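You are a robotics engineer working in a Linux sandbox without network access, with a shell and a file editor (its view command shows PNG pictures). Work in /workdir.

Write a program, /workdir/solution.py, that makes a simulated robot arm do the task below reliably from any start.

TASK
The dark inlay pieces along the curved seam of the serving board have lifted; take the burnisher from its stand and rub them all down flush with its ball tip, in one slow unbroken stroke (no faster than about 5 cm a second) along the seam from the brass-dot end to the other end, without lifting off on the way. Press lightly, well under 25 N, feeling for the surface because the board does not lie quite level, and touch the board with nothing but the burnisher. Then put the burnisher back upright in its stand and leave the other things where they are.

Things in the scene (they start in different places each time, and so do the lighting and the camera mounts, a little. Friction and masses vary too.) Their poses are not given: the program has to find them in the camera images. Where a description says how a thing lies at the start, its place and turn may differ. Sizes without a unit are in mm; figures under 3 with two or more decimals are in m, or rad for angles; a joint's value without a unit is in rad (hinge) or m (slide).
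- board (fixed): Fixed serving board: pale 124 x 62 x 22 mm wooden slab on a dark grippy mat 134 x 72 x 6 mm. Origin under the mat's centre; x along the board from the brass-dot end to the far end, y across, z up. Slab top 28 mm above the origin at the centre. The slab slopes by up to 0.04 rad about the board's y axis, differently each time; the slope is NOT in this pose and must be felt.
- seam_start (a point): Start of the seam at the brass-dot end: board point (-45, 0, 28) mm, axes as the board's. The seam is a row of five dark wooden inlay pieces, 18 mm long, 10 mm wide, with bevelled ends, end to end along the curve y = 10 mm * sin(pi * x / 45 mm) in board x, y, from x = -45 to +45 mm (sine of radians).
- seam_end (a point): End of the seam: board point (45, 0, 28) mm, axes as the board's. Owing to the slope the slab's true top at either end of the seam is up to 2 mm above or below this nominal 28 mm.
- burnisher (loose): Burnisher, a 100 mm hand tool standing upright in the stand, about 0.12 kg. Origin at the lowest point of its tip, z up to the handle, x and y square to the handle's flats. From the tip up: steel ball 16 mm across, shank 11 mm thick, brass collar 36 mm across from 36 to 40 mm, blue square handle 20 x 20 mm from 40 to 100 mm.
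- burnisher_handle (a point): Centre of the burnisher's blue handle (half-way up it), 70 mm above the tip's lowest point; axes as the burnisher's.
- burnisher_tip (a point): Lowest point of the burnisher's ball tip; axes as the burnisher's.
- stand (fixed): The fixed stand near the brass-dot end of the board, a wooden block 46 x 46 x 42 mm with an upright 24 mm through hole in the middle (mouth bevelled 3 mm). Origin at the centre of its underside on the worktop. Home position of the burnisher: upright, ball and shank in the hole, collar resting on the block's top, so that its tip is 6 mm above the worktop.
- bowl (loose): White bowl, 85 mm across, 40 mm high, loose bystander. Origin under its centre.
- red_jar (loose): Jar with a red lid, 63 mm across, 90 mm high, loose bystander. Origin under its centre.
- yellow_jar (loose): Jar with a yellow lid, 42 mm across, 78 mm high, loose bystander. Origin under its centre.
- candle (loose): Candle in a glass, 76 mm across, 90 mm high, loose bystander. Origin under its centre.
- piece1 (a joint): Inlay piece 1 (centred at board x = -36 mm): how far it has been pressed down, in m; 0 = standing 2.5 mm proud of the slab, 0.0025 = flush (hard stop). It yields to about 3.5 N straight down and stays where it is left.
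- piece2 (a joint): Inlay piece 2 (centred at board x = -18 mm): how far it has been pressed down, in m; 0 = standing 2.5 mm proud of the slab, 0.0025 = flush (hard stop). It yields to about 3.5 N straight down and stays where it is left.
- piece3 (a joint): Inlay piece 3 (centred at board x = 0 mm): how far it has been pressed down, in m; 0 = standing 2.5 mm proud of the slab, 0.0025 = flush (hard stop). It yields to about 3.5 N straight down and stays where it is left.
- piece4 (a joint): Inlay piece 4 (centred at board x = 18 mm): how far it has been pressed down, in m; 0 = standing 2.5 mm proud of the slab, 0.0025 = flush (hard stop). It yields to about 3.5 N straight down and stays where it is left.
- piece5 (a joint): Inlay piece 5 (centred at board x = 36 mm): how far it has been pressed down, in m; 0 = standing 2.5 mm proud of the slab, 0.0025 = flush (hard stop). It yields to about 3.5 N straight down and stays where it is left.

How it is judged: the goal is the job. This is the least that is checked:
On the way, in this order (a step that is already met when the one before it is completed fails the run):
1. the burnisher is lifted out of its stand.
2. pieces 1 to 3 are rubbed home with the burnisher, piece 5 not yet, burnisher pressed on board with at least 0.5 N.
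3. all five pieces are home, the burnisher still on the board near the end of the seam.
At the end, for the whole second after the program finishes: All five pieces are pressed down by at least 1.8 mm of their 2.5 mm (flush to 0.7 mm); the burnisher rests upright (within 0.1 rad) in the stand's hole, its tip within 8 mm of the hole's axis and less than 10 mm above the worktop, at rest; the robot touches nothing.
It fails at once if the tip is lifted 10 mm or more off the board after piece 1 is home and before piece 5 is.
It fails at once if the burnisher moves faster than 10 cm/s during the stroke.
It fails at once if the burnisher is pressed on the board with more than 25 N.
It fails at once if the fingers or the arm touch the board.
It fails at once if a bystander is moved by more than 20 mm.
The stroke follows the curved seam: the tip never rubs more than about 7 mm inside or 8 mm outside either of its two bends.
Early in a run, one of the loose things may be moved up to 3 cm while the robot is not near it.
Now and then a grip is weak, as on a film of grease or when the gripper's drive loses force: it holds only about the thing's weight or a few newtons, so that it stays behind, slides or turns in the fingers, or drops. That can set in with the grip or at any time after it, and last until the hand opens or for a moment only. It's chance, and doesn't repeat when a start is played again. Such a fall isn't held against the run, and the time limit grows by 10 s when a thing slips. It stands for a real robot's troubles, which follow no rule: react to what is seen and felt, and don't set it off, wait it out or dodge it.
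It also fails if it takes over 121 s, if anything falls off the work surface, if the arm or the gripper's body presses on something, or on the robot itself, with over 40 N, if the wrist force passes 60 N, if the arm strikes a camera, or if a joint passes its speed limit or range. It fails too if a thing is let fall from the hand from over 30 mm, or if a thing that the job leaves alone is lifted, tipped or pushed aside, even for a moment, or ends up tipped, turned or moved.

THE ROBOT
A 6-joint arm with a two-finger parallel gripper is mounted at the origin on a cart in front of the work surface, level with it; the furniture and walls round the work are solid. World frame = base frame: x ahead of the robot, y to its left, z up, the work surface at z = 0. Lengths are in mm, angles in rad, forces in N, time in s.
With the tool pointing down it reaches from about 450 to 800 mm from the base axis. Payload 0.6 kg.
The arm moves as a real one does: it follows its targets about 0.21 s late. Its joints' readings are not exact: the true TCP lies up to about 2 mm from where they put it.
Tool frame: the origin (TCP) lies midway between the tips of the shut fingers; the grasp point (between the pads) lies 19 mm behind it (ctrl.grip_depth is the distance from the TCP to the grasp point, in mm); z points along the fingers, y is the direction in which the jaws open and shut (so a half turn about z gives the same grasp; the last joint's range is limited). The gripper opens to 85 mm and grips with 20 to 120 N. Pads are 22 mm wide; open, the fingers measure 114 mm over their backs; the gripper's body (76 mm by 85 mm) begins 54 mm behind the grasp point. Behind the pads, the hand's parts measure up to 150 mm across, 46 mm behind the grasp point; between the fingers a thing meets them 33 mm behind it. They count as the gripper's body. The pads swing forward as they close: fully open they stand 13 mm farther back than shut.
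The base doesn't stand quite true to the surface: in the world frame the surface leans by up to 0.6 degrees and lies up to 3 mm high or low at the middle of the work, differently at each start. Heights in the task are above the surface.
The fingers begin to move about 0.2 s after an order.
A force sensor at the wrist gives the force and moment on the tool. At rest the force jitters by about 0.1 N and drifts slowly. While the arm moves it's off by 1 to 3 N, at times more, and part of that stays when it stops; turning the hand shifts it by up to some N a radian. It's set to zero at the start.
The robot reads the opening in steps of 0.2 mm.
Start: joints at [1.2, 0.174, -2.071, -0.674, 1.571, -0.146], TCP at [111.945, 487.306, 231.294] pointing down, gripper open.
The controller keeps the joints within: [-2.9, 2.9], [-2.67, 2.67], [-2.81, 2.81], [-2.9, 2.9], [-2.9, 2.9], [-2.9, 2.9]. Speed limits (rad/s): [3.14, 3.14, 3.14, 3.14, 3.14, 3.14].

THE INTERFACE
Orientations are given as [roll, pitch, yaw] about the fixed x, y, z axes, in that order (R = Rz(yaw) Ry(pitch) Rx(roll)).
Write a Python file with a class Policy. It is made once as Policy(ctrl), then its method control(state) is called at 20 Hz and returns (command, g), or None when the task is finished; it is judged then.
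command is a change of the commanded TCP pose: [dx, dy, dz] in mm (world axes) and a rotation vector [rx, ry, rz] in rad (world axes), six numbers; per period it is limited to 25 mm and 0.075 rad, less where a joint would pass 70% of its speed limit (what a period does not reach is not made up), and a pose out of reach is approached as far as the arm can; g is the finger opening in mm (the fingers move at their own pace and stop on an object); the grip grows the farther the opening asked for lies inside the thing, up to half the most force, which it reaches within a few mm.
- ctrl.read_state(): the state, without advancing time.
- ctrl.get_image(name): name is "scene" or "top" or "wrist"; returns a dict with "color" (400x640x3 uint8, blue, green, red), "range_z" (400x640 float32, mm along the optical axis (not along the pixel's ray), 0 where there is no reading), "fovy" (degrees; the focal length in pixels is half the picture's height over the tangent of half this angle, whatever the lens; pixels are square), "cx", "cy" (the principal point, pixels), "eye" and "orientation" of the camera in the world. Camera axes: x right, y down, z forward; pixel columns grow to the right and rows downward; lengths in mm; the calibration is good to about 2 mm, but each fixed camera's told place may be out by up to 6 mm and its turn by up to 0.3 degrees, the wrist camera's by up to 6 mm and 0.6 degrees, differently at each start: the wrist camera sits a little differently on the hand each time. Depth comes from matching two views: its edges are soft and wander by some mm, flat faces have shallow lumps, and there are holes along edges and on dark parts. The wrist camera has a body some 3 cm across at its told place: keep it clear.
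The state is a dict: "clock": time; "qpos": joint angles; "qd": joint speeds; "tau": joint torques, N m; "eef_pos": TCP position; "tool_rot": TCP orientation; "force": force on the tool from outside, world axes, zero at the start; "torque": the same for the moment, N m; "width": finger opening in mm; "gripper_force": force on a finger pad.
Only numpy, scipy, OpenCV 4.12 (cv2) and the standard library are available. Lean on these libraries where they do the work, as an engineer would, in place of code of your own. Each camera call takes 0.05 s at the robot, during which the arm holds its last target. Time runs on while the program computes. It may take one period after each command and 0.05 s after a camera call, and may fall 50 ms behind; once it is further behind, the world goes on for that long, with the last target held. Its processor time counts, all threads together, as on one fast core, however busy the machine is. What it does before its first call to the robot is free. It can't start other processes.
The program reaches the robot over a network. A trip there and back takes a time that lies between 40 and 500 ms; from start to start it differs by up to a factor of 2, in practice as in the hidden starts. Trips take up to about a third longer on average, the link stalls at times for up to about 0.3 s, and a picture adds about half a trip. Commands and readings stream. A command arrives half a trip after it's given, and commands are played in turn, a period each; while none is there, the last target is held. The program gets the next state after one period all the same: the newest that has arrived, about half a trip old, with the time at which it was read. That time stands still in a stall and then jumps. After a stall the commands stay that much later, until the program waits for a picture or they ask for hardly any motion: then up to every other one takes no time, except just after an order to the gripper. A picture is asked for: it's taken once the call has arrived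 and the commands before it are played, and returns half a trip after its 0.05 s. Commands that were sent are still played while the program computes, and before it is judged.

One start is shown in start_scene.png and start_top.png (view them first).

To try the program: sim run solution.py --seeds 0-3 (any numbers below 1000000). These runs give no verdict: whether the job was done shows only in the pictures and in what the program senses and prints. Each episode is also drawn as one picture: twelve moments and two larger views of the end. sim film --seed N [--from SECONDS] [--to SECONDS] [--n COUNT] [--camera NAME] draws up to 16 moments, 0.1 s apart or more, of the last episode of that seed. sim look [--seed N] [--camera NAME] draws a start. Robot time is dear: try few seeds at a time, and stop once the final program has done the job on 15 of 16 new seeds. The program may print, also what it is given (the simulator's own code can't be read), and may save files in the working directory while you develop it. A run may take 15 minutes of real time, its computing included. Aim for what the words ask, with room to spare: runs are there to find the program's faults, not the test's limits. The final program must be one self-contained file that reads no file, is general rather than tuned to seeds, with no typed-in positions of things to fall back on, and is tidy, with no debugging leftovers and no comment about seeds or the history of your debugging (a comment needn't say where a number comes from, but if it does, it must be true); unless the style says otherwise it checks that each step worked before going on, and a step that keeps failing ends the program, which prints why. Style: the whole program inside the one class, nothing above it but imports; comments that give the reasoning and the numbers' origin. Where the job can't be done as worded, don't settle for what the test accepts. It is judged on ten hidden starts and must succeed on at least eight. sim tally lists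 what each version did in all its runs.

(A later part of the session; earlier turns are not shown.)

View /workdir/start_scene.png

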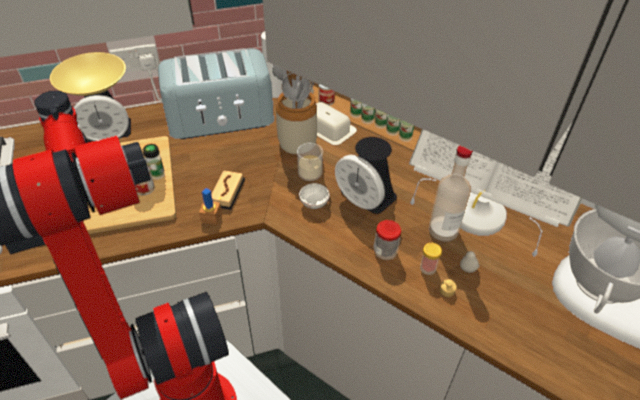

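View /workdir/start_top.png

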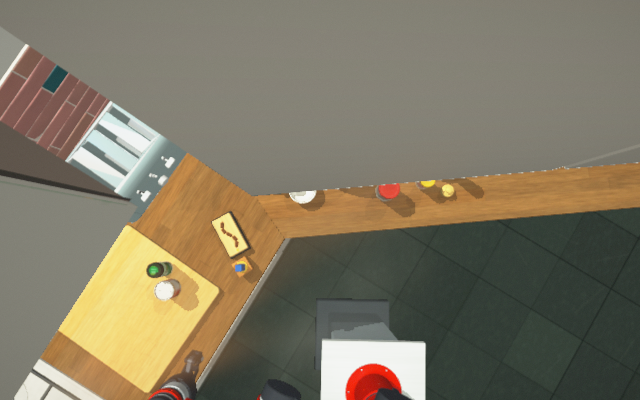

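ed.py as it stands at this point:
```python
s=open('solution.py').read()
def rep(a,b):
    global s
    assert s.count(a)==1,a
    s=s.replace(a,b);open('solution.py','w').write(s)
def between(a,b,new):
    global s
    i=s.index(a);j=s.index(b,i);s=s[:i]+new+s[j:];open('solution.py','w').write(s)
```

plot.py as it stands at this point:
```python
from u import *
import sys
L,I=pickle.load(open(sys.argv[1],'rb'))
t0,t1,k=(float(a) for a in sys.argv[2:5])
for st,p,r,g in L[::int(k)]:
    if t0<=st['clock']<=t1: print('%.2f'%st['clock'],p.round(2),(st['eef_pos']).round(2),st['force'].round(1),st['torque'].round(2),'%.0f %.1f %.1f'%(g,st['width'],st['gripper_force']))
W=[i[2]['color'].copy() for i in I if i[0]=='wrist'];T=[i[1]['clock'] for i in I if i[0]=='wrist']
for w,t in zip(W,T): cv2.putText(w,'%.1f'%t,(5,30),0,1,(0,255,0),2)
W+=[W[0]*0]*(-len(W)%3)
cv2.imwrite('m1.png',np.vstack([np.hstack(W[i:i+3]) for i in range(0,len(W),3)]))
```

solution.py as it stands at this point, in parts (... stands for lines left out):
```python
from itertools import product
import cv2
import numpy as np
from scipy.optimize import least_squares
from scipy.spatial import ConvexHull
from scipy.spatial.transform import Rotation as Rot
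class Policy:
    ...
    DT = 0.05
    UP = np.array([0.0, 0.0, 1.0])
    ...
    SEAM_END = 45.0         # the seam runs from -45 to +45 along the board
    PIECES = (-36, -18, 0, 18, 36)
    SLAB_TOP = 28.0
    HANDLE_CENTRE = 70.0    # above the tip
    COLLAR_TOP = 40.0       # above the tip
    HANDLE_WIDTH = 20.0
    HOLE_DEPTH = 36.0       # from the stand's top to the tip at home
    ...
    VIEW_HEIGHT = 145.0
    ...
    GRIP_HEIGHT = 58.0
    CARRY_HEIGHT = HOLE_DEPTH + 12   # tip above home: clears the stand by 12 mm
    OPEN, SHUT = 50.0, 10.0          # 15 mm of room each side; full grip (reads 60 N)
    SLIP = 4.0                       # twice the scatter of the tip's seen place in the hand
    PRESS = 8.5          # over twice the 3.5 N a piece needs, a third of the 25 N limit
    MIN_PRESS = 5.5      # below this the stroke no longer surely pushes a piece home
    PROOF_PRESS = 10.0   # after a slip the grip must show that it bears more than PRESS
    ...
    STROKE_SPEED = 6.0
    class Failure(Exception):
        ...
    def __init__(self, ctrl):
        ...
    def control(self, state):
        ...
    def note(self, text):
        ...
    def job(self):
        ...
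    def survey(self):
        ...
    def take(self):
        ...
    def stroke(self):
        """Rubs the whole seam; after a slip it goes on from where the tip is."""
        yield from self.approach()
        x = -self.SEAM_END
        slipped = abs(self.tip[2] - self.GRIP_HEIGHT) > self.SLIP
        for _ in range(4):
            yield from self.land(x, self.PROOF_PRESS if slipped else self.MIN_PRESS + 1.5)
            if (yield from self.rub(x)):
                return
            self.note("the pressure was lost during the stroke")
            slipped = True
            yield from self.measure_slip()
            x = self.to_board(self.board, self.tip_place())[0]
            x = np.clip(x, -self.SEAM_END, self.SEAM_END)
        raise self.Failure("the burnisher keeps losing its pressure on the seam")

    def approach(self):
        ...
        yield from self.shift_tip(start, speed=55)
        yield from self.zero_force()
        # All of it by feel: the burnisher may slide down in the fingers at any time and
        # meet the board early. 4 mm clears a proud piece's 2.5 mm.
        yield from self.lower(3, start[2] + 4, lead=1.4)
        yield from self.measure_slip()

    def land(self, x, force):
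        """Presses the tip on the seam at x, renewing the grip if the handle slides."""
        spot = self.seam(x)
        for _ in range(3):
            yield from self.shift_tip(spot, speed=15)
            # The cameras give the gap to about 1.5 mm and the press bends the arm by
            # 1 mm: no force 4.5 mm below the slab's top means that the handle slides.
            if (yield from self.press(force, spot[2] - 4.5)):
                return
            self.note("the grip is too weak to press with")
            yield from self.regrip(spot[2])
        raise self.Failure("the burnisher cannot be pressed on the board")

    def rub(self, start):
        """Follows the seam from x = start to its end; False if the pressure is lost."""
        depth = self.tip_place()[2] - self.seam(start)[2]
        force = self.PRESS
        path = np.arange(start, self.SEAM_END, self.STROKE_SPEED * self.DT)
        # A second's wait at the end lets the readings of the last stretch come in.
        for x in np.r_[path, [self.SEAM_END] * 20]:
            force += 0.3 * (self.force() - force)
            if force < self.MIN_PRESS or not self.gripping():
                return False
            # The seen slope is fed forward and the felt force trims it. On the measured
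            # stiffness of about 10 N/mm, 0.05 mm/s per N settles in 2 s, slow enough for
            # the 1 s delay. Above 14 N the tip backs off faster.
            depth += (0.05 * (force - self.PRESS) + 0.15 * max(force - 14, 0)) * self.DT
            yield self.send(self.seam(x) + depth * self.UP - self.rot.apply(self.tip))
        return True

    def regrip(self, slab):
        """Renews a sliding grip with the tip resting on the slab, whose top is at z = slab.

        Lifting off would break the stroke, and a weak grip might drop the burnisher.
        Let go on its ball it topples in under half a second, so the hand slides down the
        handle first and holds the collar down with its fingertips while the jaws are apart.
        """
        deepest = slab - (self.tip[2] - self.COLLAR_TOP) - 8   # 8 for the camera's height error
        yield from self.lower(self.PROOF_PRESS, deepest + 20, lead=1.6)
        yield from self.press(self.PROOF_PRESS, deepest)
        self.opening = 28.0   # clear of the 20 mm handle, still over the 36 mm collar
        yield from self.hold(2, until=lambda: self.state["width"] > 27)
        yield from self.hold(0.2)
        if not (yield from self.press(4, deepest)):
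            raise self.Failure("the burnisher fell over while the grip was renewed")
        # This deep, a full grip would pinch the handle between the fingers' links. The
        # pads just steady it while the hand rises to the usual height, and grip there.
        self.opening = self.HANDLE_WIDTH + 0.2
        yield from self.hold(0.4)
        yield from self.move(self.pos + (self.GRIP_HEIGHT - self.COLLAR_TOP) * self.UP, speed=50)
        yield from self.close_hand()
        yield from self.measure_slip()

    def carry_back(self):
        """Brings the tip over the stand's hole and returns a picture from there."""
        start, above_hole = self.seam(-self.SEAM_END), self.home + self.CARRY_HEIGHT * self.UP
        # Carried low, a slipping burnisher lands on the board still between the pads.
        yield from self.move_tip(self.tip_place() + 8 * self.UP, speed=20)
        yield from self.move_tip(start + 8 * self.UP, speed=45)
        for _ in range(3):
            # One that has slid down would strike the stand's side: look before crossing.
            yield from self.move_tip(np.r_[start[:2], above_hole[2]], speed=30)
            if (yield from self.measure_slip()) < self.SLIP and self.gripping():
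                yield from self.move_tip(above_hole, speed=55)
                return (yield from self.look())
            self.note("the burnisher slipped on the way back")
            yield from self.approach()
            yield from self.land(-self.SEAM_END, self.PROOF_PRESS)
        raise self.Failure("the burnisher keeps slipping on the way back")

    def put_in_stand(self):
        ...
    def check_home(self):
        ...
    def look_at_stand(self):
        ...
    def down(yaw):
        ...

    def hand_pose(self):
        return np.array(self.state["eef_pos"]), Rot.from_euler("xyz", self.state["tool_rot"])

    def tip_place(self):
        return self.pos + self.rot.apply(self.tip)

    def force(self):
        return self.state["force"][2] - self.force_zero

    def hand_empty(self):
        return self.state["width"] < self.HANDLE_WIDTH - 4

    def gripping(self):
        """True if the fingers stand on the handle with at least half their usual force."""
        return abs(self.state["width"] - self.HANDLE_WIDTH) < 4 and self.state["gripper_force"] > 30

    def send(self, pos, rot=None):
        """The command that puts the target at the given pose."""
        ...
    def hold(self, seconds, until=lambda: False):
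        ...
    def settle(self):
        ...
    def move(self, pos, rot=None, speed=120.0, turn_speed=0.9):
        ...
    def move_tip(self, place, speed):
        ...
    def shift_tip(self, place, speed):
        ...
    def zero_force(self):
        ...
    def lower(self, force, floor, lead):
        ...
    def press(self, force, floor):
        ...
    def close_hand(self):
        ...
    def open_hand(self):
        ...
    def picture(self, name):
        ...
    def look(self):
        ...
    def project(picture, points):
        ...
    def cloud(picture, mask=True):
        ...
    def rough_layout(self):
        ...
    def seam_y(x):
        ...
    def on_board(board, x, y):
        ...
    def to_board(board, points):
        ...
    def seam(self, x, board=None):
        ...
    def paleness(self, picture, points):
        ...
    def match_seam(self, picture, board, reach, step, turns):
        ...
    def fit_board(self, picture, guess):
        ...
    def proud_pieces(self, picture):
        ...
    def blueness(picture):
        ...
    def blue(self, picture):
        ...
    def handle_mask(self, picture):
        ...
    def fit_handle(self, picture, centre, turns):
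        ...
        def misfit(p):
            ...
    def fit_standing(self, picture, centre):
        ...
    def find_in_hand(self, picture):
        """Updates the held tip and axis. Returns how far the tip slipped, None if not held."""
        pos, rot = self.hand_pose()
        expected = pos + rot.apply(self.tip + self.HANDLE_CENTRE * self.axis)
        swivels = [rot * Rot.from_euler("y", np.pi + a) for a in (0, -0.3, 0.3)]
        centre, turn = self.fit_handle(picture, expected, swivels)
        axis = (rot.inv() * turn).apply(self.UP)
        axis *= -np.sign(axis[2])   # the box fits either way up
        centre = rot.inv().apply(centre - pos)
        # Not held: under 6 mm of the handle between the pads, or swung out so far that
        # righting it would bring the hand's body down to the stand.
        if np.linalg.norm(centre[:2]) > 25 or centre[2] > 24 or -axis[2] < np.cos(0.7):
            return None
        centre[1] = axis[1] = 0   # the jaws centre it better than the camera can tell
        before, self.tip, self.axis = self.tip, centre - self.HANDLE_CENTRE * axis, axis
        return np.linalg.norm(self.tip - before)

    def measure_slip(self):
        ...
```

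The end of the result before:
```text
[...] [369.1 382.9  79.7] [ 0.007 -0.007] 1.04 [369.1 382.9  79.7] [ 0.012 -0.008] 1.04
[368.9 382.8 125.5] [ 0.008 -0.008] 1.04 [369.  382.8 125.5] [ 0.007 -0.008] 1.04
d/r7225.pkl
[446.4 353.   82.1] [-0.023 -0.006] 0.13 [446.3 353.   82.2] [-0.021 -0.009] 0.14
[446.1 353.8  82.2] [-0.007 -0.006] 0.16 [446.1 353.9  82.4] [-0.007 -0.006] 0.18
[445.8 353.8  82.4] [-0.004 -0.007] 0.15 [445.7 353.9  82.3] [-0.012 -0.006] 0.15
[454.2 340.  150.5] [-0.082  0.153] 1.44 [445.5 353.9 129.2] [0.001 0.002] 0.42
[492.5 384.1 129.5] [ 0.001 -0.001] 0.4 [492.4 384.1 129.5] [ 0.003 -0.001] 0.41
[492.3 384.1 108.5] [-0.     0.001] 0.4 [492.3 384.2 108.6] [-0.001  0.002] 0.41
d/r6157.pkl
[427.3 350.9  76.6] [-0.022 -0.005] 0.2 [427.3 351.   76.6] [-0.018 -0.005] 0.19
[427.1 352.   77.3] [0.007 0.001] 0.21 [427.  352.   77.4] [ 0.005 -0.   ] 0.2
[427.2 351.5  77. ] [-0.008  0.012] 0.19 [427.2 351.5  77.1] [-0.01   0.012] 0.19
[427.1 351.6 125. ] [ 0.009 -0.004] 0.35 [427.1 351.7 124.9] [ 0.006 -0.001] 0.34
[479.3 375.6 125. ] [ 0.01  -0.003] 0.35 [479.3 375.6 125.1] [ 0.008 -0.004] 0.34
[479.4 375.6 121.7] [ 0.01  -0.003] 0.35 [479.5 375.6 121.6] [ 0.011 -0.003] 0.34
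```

```bash
cd /workdir; python3 - <<'E'
from ed import *
between("    def hand_empty","    def gripping","")
rep('''None if not held."""
''','''None if not held."""
        if self.state["width"] < self.HANDLE_WIDTH - 4:
            return None
''')
E
grep -n hand_empty solution.py; sed -i "s/'moved %.1f' % d/'moved', d and round(d,1)/" harness.txt
. ./inj.sh; inj rub 5 True 20.08 7; python3 plot.py $(ls -t d/r*.pkl|head -1) 48 80 8;  inj close 0 True 20.3 10
```

```text
seed 7: stopped at 48.66 s: the program stopped with an error, or used up its computing time (48.66 s, 0.34 s of it while the program computed)
  peaks (forces smoothed over 0.04 s; joint_speed as a share of its limit): {'wrist_N': 9.5, 'joint_speed': 0.41}
  printed:
    Traceback (most recent call last):
      File "/workdir/inj.py", line 653, in control
        r = super().control(st)
      File "/workdir/inj.py", line 621, in control
        r = super().control(st)
      File "/workdir/inj.py", line 69, in control
        return next(self.steps, None)
      File "/workdir/inj.py", line 82, in job
        yield from self.stroke()
      File "/workdir/inj.py", line 164, in stroke
        if (yield from self.rub(x)):
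            ^^^^^^^^^^^^^^^^^^^^^^
      File "/workdir/inj.py", line 647, in rub
        def rub(s, x): s.arm('rub'); return (yield from super().rub(x))
                                             ^^^^^^^^^^^^^^^^^^^^^^^^^
      File "/workdir/inj.py", line 636, in rub
        c = next(g); F.append(s.force()); yield c
      File "/workdir/inj.py", line 204, in rub
        if force < self.MIN_PRESS or not self.gripping():
                                         ~~~~~~~~~~~~~^^
      File "/workdir/inj.py", line 651, in gripping
        def gripping(s): return super().gripping() or (HIDE and s.weak and not s.hand_empty())
                                                                               ^^^^^^^^^^^^
    AttributeError: 'Policy' object has no attribute 'hand_empty'
       board [533.248 402.291  35.96    0.41    0.028] home [-99.279 -10.024 -23.734] mount [-0.137 -1.772 -0.   ] tone 0.61
       stand [-0.411  0.238  0.101] [-0.008 -0.007]
       hand 20.9 [-0.254  0.    58.656] [-0.  0.] moved 0.7
       hand 23.4 [-0.381  0.    58.668] [0. 0.] moved 0.1
       hand 36.7 [-0.691  0.    58.67 ] [0.004 0.   ] moved 0.3
    INJECT 47.3667
    saved d/r7225.pkl
seed 7 drawn, picture: /workdir/pics/film_21_7.png
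1 run
48.13 [527.41 392.4   91.89] [523.96 386.98  92.68] [-3.9 -3.4  6.7] [-0.32  0.5  -0.05] 10 19.2 62.6
seed 10: stopped at 15.62 s: the program stopped with an error, or used up its computing time (15.62 s, 0.33 s of it while the program computed)
  peaks (forces smoothed over 0.04 s; joint_speed as a share of its limit): {'wrist_N': 0.71, 'joint_speed': 0.41}
  printed:
    Traceback (most recent call last):
      File "/workdir/inj.py", line 653, in control
        r = super().control(st)
      File "/workdir/inj.py", line 621, in control
        r = super().control(st)
      File "/workdir/inj.py", line 69, in control
        return next(self.steps, None)
      File "/workdir/inj.py", line 81, in job
        yield from self.take()
      File "/workdir/inj.py", line 136, in take
        if not (yield from self.close_hand()):
                ^^^^^^^^^^^^^^^^^^^^^^^^^^^^
      File "/workdir/inj.py", line 650, in close_hand
        def close_hand(s): s.arm('close'); return (yield from super().close_hand())
                                                   ^^^^^^^^^^^^^^^^^^^^^^^^^^^^^^^
      File "/workdir/inj.py", line 381, in close_hand
        return (yield from self.hold(1.5, until=self.gripping))
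                ^^^^^^^^^^^^^^^^^^^^^^^^^^^^^^^^^^^^^^^^^^^^^^
      File "/workdir/inj.py", line 316, in hold
        if until():
           ~~~~~^^
      File "/workdir/inj.py", line 651, in gripping
        def gripping(s): return super().gripping() or (HIDE and s.weak and not s.hand_empty())
                                                                               ^^^^^^^^^^^^
    AttributeError: 'Policy' object has no attribute 'hand_empty'
       board [527.074 396.18   30.033   0.371  -0.003] home [-105.555    4.74   -22.215] mount [-3.376 -4.83  -0.   ] tone 0.59
       stand [-0.315  0.524  0.179] [-0.    -0.019]
    INJECT 14.7917
    saved d/r1195.pkl
seed 10 drawn, picture: /workdir/pics/film_22_10.png
1 run
```

```bash
cd /workdir; sed -i "s/not s.hand_empty()/s.state['width']>16/" inj.txt
. ./inj.sh; inj rub 5 True 20.05 7; python3 plot.py $(ls -t d/r*.pkl|head -1) 48 80 8
```

```text
seed 7: ran (80.77 s, 0.31 s of it while the program computed)
  peaks (forces smoothed over 0.04 s; joint_speed as a share of its limit): {'wrist_N': 10.12, 'joint_speed': 0.41}
  printed:
       board [533.248 402.291  35.968   0.41    0.028] home [-99.26  -10.097 -23.715] mount [-0.137 -1.772 -0.   ] tone 0.61
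       stand [-0.502  0.349 -0.008] [-0.006 -0.008]
       hand 20.9 [-0.169  0.    58.674] [-0.002  0.   ] moved 0.7
       hand 23.4 [-0.552  0.    58.601] [0.002 0.   ] moved 0.4
       hand 36.7 [-0.24   0.    58.531] [-0.002  0.   ] moved 0.3
    INJECT 47.4083
       rub F [2.859 7.901 9.849] depth -2.37 -2.52
    48.5 s: the pressure was lost during the stroke.
       hand 50.0 [ 0.836  0.    57.264] [-0.02  0.  ] moved 1.7
       rub F [ 2.154  9.939 10.492] depth -4.36 -4.26
    58.7 s: the pressure was lost during the stroke.
       hand 60.1 [ 9.268  0.    54.176] [-0.177  0.   ] moved 9.0
    64.5 s: the grip is too weak to press with.
    Stopped at 79.0 s: the burnisher fell over while the grip was renewed.
    saved d/r7225.pkl
seed 7 drawn, picture: /workdir/pics/film_23_7.png
1 run
48.08 [526.81 392.28  91.72] [522.85 387.76  92.58] [-4.  -3.3  6.6] [-0.34  0.5  -0.03] 10 19.2 62.5
48.58 [527.85 393.65  91.75] [524.39 388.76  90.61] [-2.1 -2.4  0.8] [-0.04 -0.02 -0.03] 10 20.2 0.6
49.02 [527.85 393.65  91.75] [526.45 391.41  91.26] [-2.1 -2.7 -1.1] [-0.09  0.07 -0.03] 10 20.2 0.3
50.31 [527.42 394.63  91.34] [528.11 393.45  91.65] [-2.2 -2.6 -0.6] [-0.14  0.1  -0.04] 10 20.2 0.5
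50.70 [527.42 394.63  90.48] [528.07 393.64  91.7 ] [-2.1 -2.6 -1.2] [-0.12  0.07 -0.04] 10 20.2 0.4
51.07 [527.42 394.63  90.36] [527.9  394.49  91.62] [-3.2 -3.4  1.5] [-0.3   0.26 -0.05] 10 20.2 1.9
51.50 [527.42 394.63  90.24] [528.27 394.75  91.44] [-4.9 -4.6  5.5] [-0.65  0.74 -0.04] 10 20.2 5.3
51.88 [527.42 394.63  90.12] [528.33 394.78  91.43] [-4.8 -4.7  6.1] [-0.65  0.75 -0.03] 10 20.2 5.5
52.27 [527.42 394.63  90.  ] [528.45 394.83  91.43] [-4.5 -4.4  5.7] [-0.6   0.67 -0.04] 10 20.2 5.1
52.64 [527.42 394.63  89.88] [528.48 394.85  91.41] [-4.9 -4.5  6.3] [-0.66  0.74 -0.04] 10 20.2 5.7
53.09 [527.42 394.63  89.76] [528.57 394.89  91.4 ] [-4.7 -4.5  6.4] [-0.65  0.72 -0.04] 10 20.2 5.7
53.49 [527.42 394.63  89.64] [528.64 394.92  91.4 ] [-4.6 -4.4  6.6] [-0.68  0.72 -0.03] 10 20.2 5.6
53.89 [527.42 394.63  89.52] [528.73 394.96  91.4 ] [-4.8 -4.6  6.9] [-0.66  0.7  -0.04] 10 20.2 5.6
54.30 [527.42 394.63  89.4 ] [528.8  394.99  91.38] [-4.8 -4.6  7. ] [-0.69  0.72 -0.04] 10 20.2 5.6
54.60 [527.42 394.63  89.28] [528.87 395.02  91.38] [-4.7 -4.8  7.3] [-0.67  0.71 -0.05] 10 20.2 5.6
55.11 [527.42 394.63  89.16] [528.97 395.08  91.37] [-4.7 -4.6  7.1] [-0.65  0.68 -0.04] 10 20.2 5.4
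55.49 [527.42 394.63  89.04] [528.99 395.11  91.36] [-4.9 -4.6  7.6] [-0.69  0.75 -0.05] 10 20.2 5.9
55.91 [527.42 394.63  88.92] [529.08 395.15  91.35] [-4.7 -4.9  7.7] [-0.69  0.73 -0.06] 10 20.2 5.7
56.32 [527.42 394.63  88.8 ] [529.16 395.18  91.35] [-4.7 -4.7  8. ] [-0.69  0.73 -0.04] 10 20.2 5.8
56.63 [527.42 394.63  88.68] [529.17 395.22  91.33] [-4.9 -4.7  8.4] [-0.7   0.77 -0.06] 10 20.2 6.2
57.08 [528.23 395.77  88.68] [529.22 395.25  91.32] [-5.4 -5.1  9. ] [-0.78  0.89 -0.06] 10 20.2 6.9
57.47 [529.82 398.13  88.78] [529.35 395.3   91.33] [-5.  -4.7  9. ] [-0.71  0.76 -0.04] 10 20.2 6.1
57.91 [531.38 400.57  88.88] [530.22 396.07  91.33] [-4.8 -5.5  8.8] [-0.87  0.81 -0.04] 10 20.2 7.0
58.29 [532.92 403.06  88.97] [531.68 398.05  91.33] [-4.5 -4.8  8.2] [-0.8   0.64 -0.04] 10 20.2 6.3
58.72 [534.07 404.92  89.02] [531.13 400.14  88.24] [-2.  -2.5  0.1] [-0.05  0.03 -0.04] 10 20.2 0.3
58.98 [534.07 404.92  89.02] [532.06 401.62  88.19] [-2.4 -2.2 -1. ] [-0.08  0.09 -0.03] 10 20.2 0.4
60.32 [534.14 404.76  89.13] [534.33 404.76  88.95] [-2.2 -2.4 -0.6] [-0.08  0.08 -0.03] 10 20.2 0.3
60.62 [534.36 404.25  89.46] [534.33 404.75  88.95] [-2.3 -2.5 -0.8] [-0.07  0.07 -0.05] 10 20.2 0.3
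61.12 [534.56 403.79  89.76] [534.16 404.99  88.53] [-2.3 -1.6 -0.1] [-0.03  0.01 -0.04] 10 20.2 0.5
61.51 [534.59 403.71  89.26] [534.57 404.    89.07] [-2.3 -2.1 -0.6] [-0.13  0.03 -0.03] 10 20.2 0.0
61.91 [534.59 403.71  88.4 ] [534.9  403.54  89.6 ] [-1.8 -2.6  0. ] [-0.2   0.   -0.03] 10 20.2 0.0
62.33 [534.59 403.71  88.28] [534.99 403.73  89.93] [-1.9 -2.7 -0.9] [-0.23 -0.01 -0.04] 10 20.2 0.0
62.64 [534.59 403.71  87.79] [534.87 403.6   88.8 ] [-1.9 -2.6 -0.6] [-0.21  0.01 -0.03] 10 20.2 0.0
62.98 [534.59 403.71  87.18] [534.88 403.55  88.31] [-2.1 -2.7 -0.6] [-0.22  0.02 -0.04] 10 20.2 0.0
63.48 [534.59 403.71  86.57] [534.91 403.56  87.77] [-1.9 -3.  -0.4] [-0.23  0.   -0.02] 10 20.2 0.0
63.93 [534.59 403.71  86.44] [534.88 403.54  87.05] [-2.1 -2.5 -0.6] [-0.22  0.   -0.02] 10 20.2 0.0
64.33 [534.59 403.71  86.44] [534.82 403.51  86.42] [-2.1 -2.5 -0.8] [-0.22 -0.   -0.03] 10 20.2 0.0
64.58 [534.59 403.71  86.02] [534.85 403.53  86.37] [-2.  -2.8 -0.5] [-0.2  -0.   -0.04] 10 20.2 0.0
65.10 [534.59 403.71  85.17] [534.86 403.53  86.36] [-1.7 -2.7 -0.6] [-0.21 -0.   -0.03] 10 20.2 0.0
65.40 [534.59 403.71  84.93] [534.88 403.55  86.13] [-1.7 -2.6 -0.6] [-0.21  0.   -0.03] 10 20.2 0.0
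65.89 [534.59 403.71  84.07] [534.83 403.52  85.11] [-2.1 -2.6 -0.8] [-0.22 -0.01 -0.03] 10 20.2 0.0
66.17 [534.59 403.71  83.83] [534.89 403.55  85.  ] [-2.1 -2.7 -0.8] [-0.22  0.   -0.03] 10 20.2 0.0
66.69 [534.59 403.71  82.73] [534.84 403.52  83.91] [-2.1 -2.9 -0.6] [-0.22  0.02 -0.01] 10 20.2 0.0
67.12 [534.59 403.71  82.61] [534.89 403.55  83.78] [-2.  -2.6 -0.8] [-0.21  0.02 -0.03] 10 20.2 0.0
67.46 [534.59 403.71  81.75] [534.87 403.54  82.99] [-2.4 -2.8 -0.8] [-0.2   0.01 -0.04] 10 20.2 0.0
67.88 [534.59 403.71  81.39] [534.86 403.53  82.58] [-2.3 -3.  -0.7] [-0.22  0.   -0.03] 10 20.2 0.0
68.27 [534.59 403.71  80.78] [534.9  403.55  81.93] [-1.8 -2.8 -0.8] [-0.22  0.01 -0.04] 10 20.2 0.0
68.71 [534.59 403.71  80.17] [534.86 403.53  81.32] [-2.1 -2.9 -0.6] [-0.22  0.01 -0.03] 10 20.2 0.0
69.11 [534.59 403.71  79.44] [534.91 403.55  80.64] [-2.  -2.8 -0.6] [-0.22  0.01 -0.05] 10 20.2 0.0
69.53 [534.59 403.71  78.83] [534.86 403.54  80.01] [-1.8 -3.1 -0.5] [-0.24  0.   -0.04] 10 20.2 0.0
69.92 [534.59 403.71  78.09] [534.9  403.55  79.23] [-1.8 -2.9 -0.7] [-0.23 -0.01 -0.03] 10 20.2 0.0
70.33 [534.59 403.71  77.48] [534.87 403.54  78.68] [-1.9 -2.7 -0.7] [-0.2   0.   -0.04] 10 20.2 0.0
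70.65 [534.59 403.71  76.87] [534.9  403.55  78.05] [-1.8 -2.5 -0.8] [-0.22  0.   -0.03] 10 20.2 0.0
71.10 [534.59 403.71  76.14] [534.85 403.53  77.37] [-1.9 -2.4 -0.6] [-0.22  0.   -0.03] 10 20.2 0.0
71.52 [534.59 403.71  75.53] [534.9  403.56  76.7 ] [-2.1 -2.5 -0.5] [-0.22  0.01 -0.02] 10 20.2 0.0
71.92 [534.59 403.71  74.8 ] [534.85 403.53  75.96] [-2.1 -2.7 -0.5] [-0.22 -0.01 -0.04] 10 20.2 0.0
72.32 [534.59 403.71  74.19] [534.85 403.53  75.27] [-2.1 -2.9 -0.8] [-0.22  0.01 -0.03] 10 20.2 0.0
72.72 [534.59 403.71  73.33] [534.88 403.55  74.56] [-2.1 -2.5 -0.7] [-0.21  0.01 -0.03] 10 20.2 0.0
73.08 [534.59 403.71  72.97] [534.86 403.54  74.16] [-2.2 -2.7 -0.6] [-0.23  0.   -0.02] 10 20.2 0.0
73.51 [534.59 403.71  72.24] [534.87 403.54  73.27] [-2.3 -2.5 -0.5] [-0.22  0.03 -0.04] 10 20.2 0.0
73.88 [534.59 403.71  71.63] [534.8  403.51  72.85] [-2.1 -2.6 -0.9] [-0.21  0.01 -0.04] 10 20.2 0.0
74.22 [534.59 403.71  71.14] [534.85 403.53  72.36] [-2.2 -2.6 -0.9] [-0.2   0.01 -0.03] 10 20.2 0.0
74.72 [534.59 403.71  70.41] [534.87 403.54  71.55] [-2.1 -2.7 -0.8] [-0.22  0.   -0.03] 10 20.2 0.0
75.12 [534.59 403.71  69.8 ] [534.88 403.54  70.92] [-1.8 -2.6 -0.4] [-0.21 -0.01 -0.02] 10 20.2 0.0
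75.49 [534.59 403.71  69.06] [534.87 403.53  70.28] [-2.  -2.8 -0.4] [-0.22 -0.   -0.03] 10 20.2 0.0
75.90 [534.59 403.71  68.73] [534.86 403.53  69.79] [-2.  -2.9 -0.6] [-0.21  0.   -0.03] 10 20.2 0.0
76.31 [534.59 403.71  68.73] [534.87 403.54  69.01] [-2.  -2.6 -0.3] [-0.22  0.02 -0.03] 10 20.2 0.0
76.73 [534.59 403.71  68.73] [534.88 403.54  68.68] [-1.9 -2.7 -0.7] [-0.22 -0.01 -0.03] 10 20.2 0.0
77.11 [534.59 403.71  68.73] [534.88 403.54  68.68] [-2.  -2.8 -0.7] [-0.22  0.   -0.02] 28 20.2 0.0
77.47 [534.59 403.71  68.73] [534.88 403.54  68.67] [-1.9 -2.7 -0.7] [-0.21  0.01 -0.04] 28 20.2 0.0
77.88 [534.59 403.71  68.73] [534.88 403.54  68.68] [-2.  -2.8 -0.6] [-0.21 -0.   -0.03] 28 28.0 0.0
78.27 [534.59 403.71  68.73] [534.88 403.54  68.68] [-1.9 -2.9 -0.6] [-0.21  0.02 -0.04] 28 28.0 0.0
78.72 [534.59 403.71  68.73] [534.88 403.54  68.68] [-1.9 -2.9 -0.6] [-0.24 -0.01 -0.01] 28 28.0 0.0
```

```bash
cd /workdir; python3 - <<'E'
from ed import *
rep("self.land(x, self.PROOF","self.land(self.PROOF")
rep("self.land(-self.SEAM_END, self.PROOF_PRESS)","self.land(self.PROOF_PRESS)")
between("    def land(self, x, force):","            # The cameras give",'''    def land(self, force):
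        """Presses the tip on the board where it is, renewing the grip if the handle slides."""
        slab = self.seam(self.tip_along())[2]
        for _ in range(3):
            yield from self.move_tip(self.tip_place(), speed=15)   # stands it upright
''')
rep("spot[2] - 4.5","slab - 4.5");rep("self.regrip(spot[2])","self.regrip(slab)")
between("            x = self.to_board(self.board, self.tip_place())[0]\n            x = np.clip","        raise self.Failure(\"the burnisher keeps losing","            x = self.tip_along()\n")
rep("    def force(self):",'''    def tip_along(self):
        """The board x of the seam's point next to the tip."""
        return np.clip(self.to_board(self.board, self.tip_place())[0], -self.SEAM_END, self.SEAM_END)

    def force(self):''')
rep("        depth = self.tip_place()[2]","        yield from self.shift_tip(self.seam(start), self.STROKE_SPEED)\n        depth = self.tip_place()[2]")
rep("        yield from self.press(self.PROOF_PRESS, deepest)\n","""        if not (yield from self.press(self.PROOF_PRESS, deepest)):
            raise self.Failure("the burnisher has fallen out of the fingers")
""")
E
. ./inj.sh; inj approach 9 True 20.0 8; python3 plot.py $(ls -t d/r*.pkl|head -1) 30 66 8;  inj close 0 True 20.3 10
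```

```text
seed 8: ran (101.87 s, 0.43 s of it while the program computed)
  peaks (forces smoothed over 0.04 s; joint_speed as a share of its limit): {'wrist_N': 12.03, 'joint_speed': 0.41}
  printed:
       board [448.45  454.047  32.49    0.689  -0.03 ] home [-103.331    0.465  -22.54 ] mount [-1.318 -1.602 -0.   ] tone 0.57
       stand [-0.032  0.417  0.086] [-0.006  0.014]
       hand 18.5 [-1.579  0.    58.936] [0.01 0.  ] moved 1.8
       hand 20.9 [-1.856  0.    58.662] [0.013 0.   ] moved 0.4
    INJECT 29.925
       hand 32.6 [-1.544  0.    58.463] [0.008 0.   ] moved 0.4
       rub F [4.348 7.879 9.434] depth -2.23 -2.27
    39.5 s: the pressure was lost during the stroke.
       hand 40.7 [-6.294  0.    57.159] [0.071 0.   ] moved 4.9
    44.3 s: the grip is too weak to press with.
       hand 58.6 [-2.007  0.    52.64 ] [-0.082  0.   ] moved 6.2
       rub F [ 8.758 10.077 12.559] depth -3.55 -2.32
       hand 85.0 [-2.31   0.    52.847] [-0.078  0.   ] moved 0.4
       hand 87.3 [-2.29   0.    52.686] [-0.079  0.   ] moved 0.2
       stand [ 0.913  0.65  -0.014] [ 0.007 -0.002]
    100.3 s: all five pieces are flush and the burnisher is upright in its stand.
    saved d/r2721.pkl
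seed 8 drawn, picture: /workdir/pics/film_24_8.png
1 run
30.32 [414.91 423.99  98.22] [415.08 423.92  99.67] [ 0.8  6.2 -1. ] [-0.01 -0.   -0.02] 10 19.2 61.6
30.70 [414.91 423.99  97.3 ] [415.07 423.91  98.71] [ 1.2  6.7 -1.5] [-0.02  0.   -0.02] 10 19.9 4.9
31.15 [414.91 423.99  96.54] [415.05 423.9   98.03] [ 1.1  6.4 -1.4] [-0.02  0.   -0.02] 10 19.9 4.9
31.54 [414.91 423.99  96.33] [415.05 423.9   97.  ] [ 1.4  6.3 -1.2] [-0.03  0.02 -0.03] 10 19.9 4.9
31.96 [414.91 423.99  96.33] [415.07 423.91  96.4 ] [ 1.1  6.3 -1.4] [-0.01  0.   -0.03] 10 19.9 4.9
32.94 [414.91 423.99  95.66] [415.06 423.9   96.3 ] [ 1.1  6.1 -1.4] [-0.01 -0.01 -0.02] 10 19.9 4.9
33.38 [414.91 423.99  95.15] [415.1  423.93  96.13] [ 1.   6.6 -1.3] [-0.01  0.01 -0.03] 10 19.9 4.9
33.74 [414.91 423.99  94.34] [415.04 423.89  95.34] [ 1.   6.2 -1.5] [-0.    0.01 -0.02] 10 19.9 4.9
34.17 [414.91 423.99  93.83] [415.07 423.91  94.82] [ 0.9  6.1 -1.2] [-0.01 -0.01 -0.04] 10 19.9 4.9
34.58 [414.91 423.99  93.23] [415.07 423.92  94.2 ] [ 0.7  6.5 -1. ] [-0.02  0.01 -0.03] 10 19.9 4.9
34.96 [414.91 423.99  92.52] [415.05 423.9   93.5 ] [ 1.1  6.3 -1.3] [-0.01 -0.   -0.01] 10 19.9 4.9
35.36 [414.91 423.99  92.01] [415.07 423.91  93.01] [ 0.9  6.3 -1.2] [-0.03  0.02 -0.03] 10 19.9 4.9
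35.75 [414.91 423.99  91.5 ] [415.07 423.91  92.46] [ 1.   6.2 -1.1] [-0.02  0.   -0.04] 10 19.9 4.9
36.14 [414.91 423.99  90.8 ] [415.06 423.91  91.77] [ 0.8  6.3 -1.2] [-0.01  0.01 -0.03] 10 19.9 4.9
36.56 [414.91 423.99  90.58] [415.17 424.11  91.53] [0.3 6.4 0. ] [ 0.    0.15 -0.03] 10 19.9 0.9
36.86 [414.91 423.99  90.26] [415.25 424.24  91.24] [-0.6  5.7  2.8] [-0.17  0.35 -0.03] 10 19.9 2.5
37.37 [414.81 424.11  90.08] [415.36 424.3   91.05] [-1.2  4.9  5.8] [-0.33  0.57 -0.02] 10 19.9 4.4
37.66 [416.53 424.38  90.02] [415.41 424.34  91.01] [-1.6  4.5  6.8] [-0.44  0.72 -0.04] 10 19.9 5.3
38.15 [419.43 424.64  89.94] [415.54 424.48  90.97] [-1.6  4.7  7.5] [-0.38  0.69 -0.01] 10 19.9 5.4
38.58 [422.28 424.95  89.88] [417.55 425.34  90.87] [-2.   5.2  7.5] [-0.23  0.89 -0.03] 10 19.9 5.9
38.98 [425.05 425.36  89.81] [420.34 425.45  90.75] [-1.2  6.2  6.3] [-0.08  0.55 -0.04] 10 19.9 4.2
39.35 [427.72 425.89  89.71] [422.9  425.23  90.31] [-0.1  5.8  4.7] [-0.12  0.25 -0.02] 10 19.9 2.5
39.74 [428.37 426.05  89.68] [424.83 424.71  88.57] [ 0.7  6.1 -0.7] [-0.03  0.02 -0.03] 10 19.9 0.3
40.73 [428.18 426.28  89.7 ] [428.51 425.96  89.64] [ 1.1  5.9 -0.8] [-0.04  0.03 -0.04] 10 19.9 0.3
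41.15 [425.99 428.94  89.96] [428.52 425.97  89.66] [ 1.1  6.  -0.8] [-0.03  0.03 -0.03] 10 19.9 0.3
41.54 [425.8  429.17  89.16] [427.57 427.38  89.93] [ 0.9  6.4 -0.5] [-0.03  0.02 -0.04] 10 19.9 0.2
41.85 [425.8  429.17  88.79] [426.01 429.24  90.01] [1.2 6.3 0.1] [ 0.04  0.02 -0.01] 10 19.9 0.1
42.36 [425.8  429.17  87.82] [426.09 429.12  88.98] [1.  6.5 0.7] [ 0.06 -0.03 -0.02] 10 19.9 0.5
42.75 [425.8  429.17  87.21] [426.05 429.2   88.39] [1.3 6.4 0.2] [ 0.04  0.01 -0.01] 10 19.9 0.3
43.14 [425.8  429.17  86.6 ] [426.03 429.18  87.76] [1.  6.5 0.5] [ 0.07  0.   -0.02] 10 19.9 0.4
43.55 [425.8  429.17  86.43] [426.04 429.15  87.09] [1.4 6.6 0.5] [ 0.06 -0.01 -0.02] 10 19.9 0.5
43.94 [425.8  429.17  86.43] [426.03 429.14  86.55] [1.4 6.6 1.1] [ 0.08 -0.03 -0.01] 10 19.9 0.7
44.33 [425.8  429.17  86.23] [426.03 429.13  86.5 ] [1.5 6.7 1.4] [ 0.08 -0.07 -0.01] 10 19.9 0.8
44.74 [425.8  429.17  85.31] [426.02 429.13  86.49] [1.5 6.6 1.8] [ 0.08 -0.04 -0.02] 10 19.9 0.8
45.11 [425.8  429.17  84.7 ] [426.01 429.12  85.76] [1.3 6.5 1.9] [ 0.09 -0.08 -0.03] 10 19.9 1.0
45.56 [425.8  429.17  84.09] [426.01 429.11  85.25] [1.1 6.5 2.1] [ 0.1  -0.09 -0.01] 10 19.9 1.1
45.88 [425.8  429.17  83.36] [426.01 429.1   84.58] [1.2 6.6 2.6] [ 0.1  -0.11 -0.01] 10 19.9 1.2
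46.31 [425.8  429.17  82.75] [425.99 429.12  83.9 ] [1.6 6.5 2.2] [ 0.11 -0.1  -0.03] 10 19.9 1.3
46.75 [425.8  429.17  81.89] [425.98 429.12  83.06] [1.9 6.9 2.5] [ 0.12 -0.13 -0.01] 10 19.9 1.4
47.11 [425.8  429.17  81.16] [425.98 429.11  82.38] [1.6 7.  2.7] [ 0.11 -0.12 -0.02] 10 19.9 1.4
47.43 [425.8  429.17  80.79] [425.97 429.11  81.92] [1.7 6.9 2.5] [ 0.12 -0.13 -0.03] 10 19.9 1.4
47.92 [425.8  429.17  79.94] [425.96 429.12  81.13] [1.7 7.1 2.9] [ 0.14 -0.14 -0.04] 10 19.9 1.5
48.33 [425.8  429.17  79.21] [425.96 429.11  80.39] [1.7 6.8 2.8] [ 0.12 -0.14 -0.01] 10 19.9 1.5
48.74 [425.8  429.17  78.47] [425.96 429.11  79.71] [1.7 6.9 2.7] [ 0.12 -0.14 -0.01] 10 19.9 1.6
49.11 [425.8  429.17  77.86] [425.92 429.15  79.01] [1.5 6.8 2.9] [ 0.13 -0.14 -0.01] 10 19.9 1.6
49.53 [425.8  429.17  77.13] [425.92 429.15  78.32] [1.8 6.9 2.8] [ 0.13 -0.16 -0.02] 10 19.9 1.6
49.94 [425.8  429.17  76.4 ] [425.91 429.15  77.52] [1.5 7.  2.8] [ 0.15 -0.16 -0.01] 10 19.9 1.7
50.36 [425.8  429.17  75.67] [425.91 429.15  76.79] [1.9 7.1 3.2] [ 0.14 -0.16 -0.01] 10 19.9 1.7
50.71 [425.8  429.17  75.06] [425.91 429.15  76.27] [1.6 6.9 3.5] [ 0.14 -0.17 -0.01] 10 19.9 1.7
51.13 [425.8  429.17  74.2 ] [425.91 429.14  75.4 ] [1.6 7.  3. ] [ 0.14 -0.18 -0.  ] 10 19.9 1.7
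51.55 [425.8  429.17  73.59] [425.91 429.14  74.75] [1.8 6.9 3.1] [ 0.15 -0.16 -0.02] 10 19.9 1.7
51.96 [425.8  429.17  72.74] [425.9  429.14  73.9 ] [1.9 6.9 3.2] [ 0.15 -0.18 -0.02] 10 19.9 1.7
52.33 [425.8  429.17  72.13] [425.9  429.14  73.29] [1.9 6.9 2.9] [ 0.15 -0.17 -0.01] 10 19.9 1.7
52.76 [425.8  429.17  71.39] [425.9  429.14  72.51] [2.  7.3 3.1] [ 0.16 -0.19 -0.01] 10 19.9 1.7
53.16 [425.8  429.17  70.78] [425.9  429.13  71.74] [2.1 6.7 3.1] [ 0.16 -0.2  -0.02] 10 19.9 1.7
53.53 [425.8  429.17  70.05] [425.9  429.13  71.17] [1.9 6.9 3.1] [ 0.15 -0.17 -0.02] 10 19.9 1.7
53.96 [425.8  429.17  69.2 ] [425.97 429.12  70.36] [1.6 6.7 3.5] [ 0.12 -0.11 -0.02] 10 19.9 2.0
54.30 [425.8  429.17  68.95] [425.98 429.34  70.17] [-0.1  5.8  6.7] [-0.15  0.33 -0.05] 10 19.9 4.0
54.72 [425.8  429.17  68.83] [426.39 429.57  70.12] [-0.1  5.6  8. ] [-0.21  0.31 -0.04] 10 19.9 4.5
55.09 [425.8  429.17  68.8 ] [426.43 429.59  70.09] [-0.8  5.4  9. ] [-0.32  0.44 -0.06] 28 19.9 5.1
55.54 [425.8  429.17  68.8 ] [426.4  429.74  69.89] [0.9 7.4 5.7] [ 0.21  0.09 -0.04] 28 23.6 3.1
55.96 [425.8  429.17  68.8 ] [426.23 429.6   69.53] [0.4 6.9 6.3] [ 0.11  0.13 -0.03] 20 28.0 3.2
56.33 [425.8  429.17  75.14] [426.24 429.59  69.53] [0.5 7.  6. ] [ 0.12  0.12 -0.02] 20 28.0 3.2
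56.70 [425.8  429.17  86.8 ] [426.66 429.51  69.83] [1.  6.1 7.5] [-0.08  0.09 -0.03] 10 20.2 3.9
57.15 [425.8  429.17  86.8 ] [424.64 427.9   76.84] [ 1.5  5.7 -0.1] [ 0.03  0.06 -0.02] 10 20.2 0.1
57.54 [425.8  429.17  86.8 ] [425.38 428.59  85.66] [ 1.2  5.9 -1.9] [ 0.05  0.05 -0.03] 10 19.2 58.9
57.93 [425.8  429.17  86.8 ] [425.9  428.97  86.62] [ 1.1  6.1 -1.6] [ 0.05  0.04 -0.02] 10 19.2 58.9
58.91 [427.22 427.44  86.7 ] [425.94 429.06  86.74] [ 1.2  5.8 -1.7] [ 0.03  0.04 -0.04] 10 19.2 58.9
59.33 [429.78 424.34  86.53] [426.13 429.25  86.94] [ 1.2  5.9 -1.3] [ 0.03  0.04 -0.03] 10 19.2 59.0
59.73 [430.92 422.96  86.31] [428.32 426.35  86.66] [ 1.5  6.5 -0.8] [-0.02 -0.01 -0.03] 10 19.2 59.1
60.17 [430.92 422.96  85.46] [430.85 423.48  86.62] [ 1.2  5.9 -1.1] [-0.07 -0.05 -0.03] 10 19.2 59.1
60.57 [430.92 422.96  85.21] [431.09 423.06  86.48] [ 1.5  6.1 -1. ] [-0.09 -0.06 -0.03] 10 19.2 59.1
60.95 [430.92 422.96  84.36] [431.03 422.9   85.48] [ 1.1  6.1 -1.1] [-0.09 -0.06 -0.03] 10 19.2 59.1
61.37 [430.92 422.96  83.75] [431.06 422.88  84.89] [ 1.1  6.  -0.7] [-0.08 -0.04 -0.04] 10 19.2 59.1
61.77 [430.92 422.96  83.51] [431.4  423.17  84.65] [0.5 5.5 1.7] [-0.13  0.1  -0.01] 10 19.2 59.3
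62.16 [430.92 422.96  83.39] [431.6  423.37  84.53] [0.1 5.  5.1] [-0.21  0.27  0.02] 10 19.2 59.9
62.57 [430.92 422.96  83.27] [431.69 423.44  84.51] [0.1 5.  6. ] [-0.22  0.33 -0.  ] 10 19.2 60.0
62.92 [430.92 422.96  83.15] [431.75 423.51  84.5 ] [0.1 5.  6. ] [-0.18  0.32 -0.  ] 10 19.2 60.0
63.36 [430.92 422.96  83.03] [431.81 423.57  84.49] [-0.1  5.1  6.6] [-0.21  0.36  0.01] 10 19.2 60.1
63.66 [430.92 422.96  82.91] [431.84 423.6   84.48] [-0.1  4.8  6.8] [-0.23  0.38  0.01] 10 19.2 60.1
64.14 [430.92 422.96  82.79] [431.94 423.68  84.46] [0.1 4.9 7.2] [-0.2   0.37  0.03] 10 19.2 60.1
64.53 [430.92 422.96  82.67] [432.   423.74  84.46] [-0.1  4.8  7.5] [-0.2   0.39  0.01] 10 19.2 60.2
64.93 [430.92 422.96  82.55] [432.07 423.8   84.45] [-0.1  5.1  7.7] [-0.17  0.37  0.  ] 10 19.2 60.2
65.38 [430.92 422.96  82.43] [432.12 423.85  84.44] [-0.2  4.8  8.1] [-0.21  0.45  0.02] 10 19.2 60.2
65.78 [430.92 422.96  82.31] [432.19 423.91  84.43] [0.1 4.9 8.3] [-0.19  0.39  0.01] 10 19.2 60.3
seed 10: ran (82.88 s, 0.51 s of it while the program computed)
  peaks (forces smoothed over 0.04 s; joint_speed as a share of its limit): {'wrist_N': 10.08, 'joint_speed': 0.41}
  printed:
       board [527.074 396.18   30.033   0.371  -0.003] home [-105.555    4.74   -22.215] mount [-3.376 -4.83  -0.   ] tone 0.59
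       stand [-0.166  0.283  0.266] [ 0.001 -0.021]
    INJECT 14.825
       hand 17.8 [ 0.  0. 58.] [0. 0.] moved None
    17.8 s: the burnisher slipped on lifting.
       stand [-0.454  0.233  0.132] [ 0.009 -0.008]
       hand 25.6 [-1.267  0.    58.239] [0.012 0.   ] moved 1.3
       hand 28.3 [-1.128  0.    58.186] [0.01 0.  ] moved 0.1
       hand 40.5 [-1.359  0.    58.224] [0.012 0.   ] moved 0.2
       rub F [ 6.791  8.481 10.882] depth -1.72 -1.63
       hand 65.9 [-1.03   0.    58.344] [0.009 0.   ] moved 0.4
       hand 68.5 [-1.008  0.    58.239] [0.009 0.   ] moved 0.1
       stand [ 0.79  -0.554  0.025] [-0.001 -0.013]
    81.3 s: all five pieces are flush and the burnisher is upright in its stand.
    saved d/r1195.pkl
seed 10 drawn, picture: /workdir/pics/film_25_10.png
1 run
```

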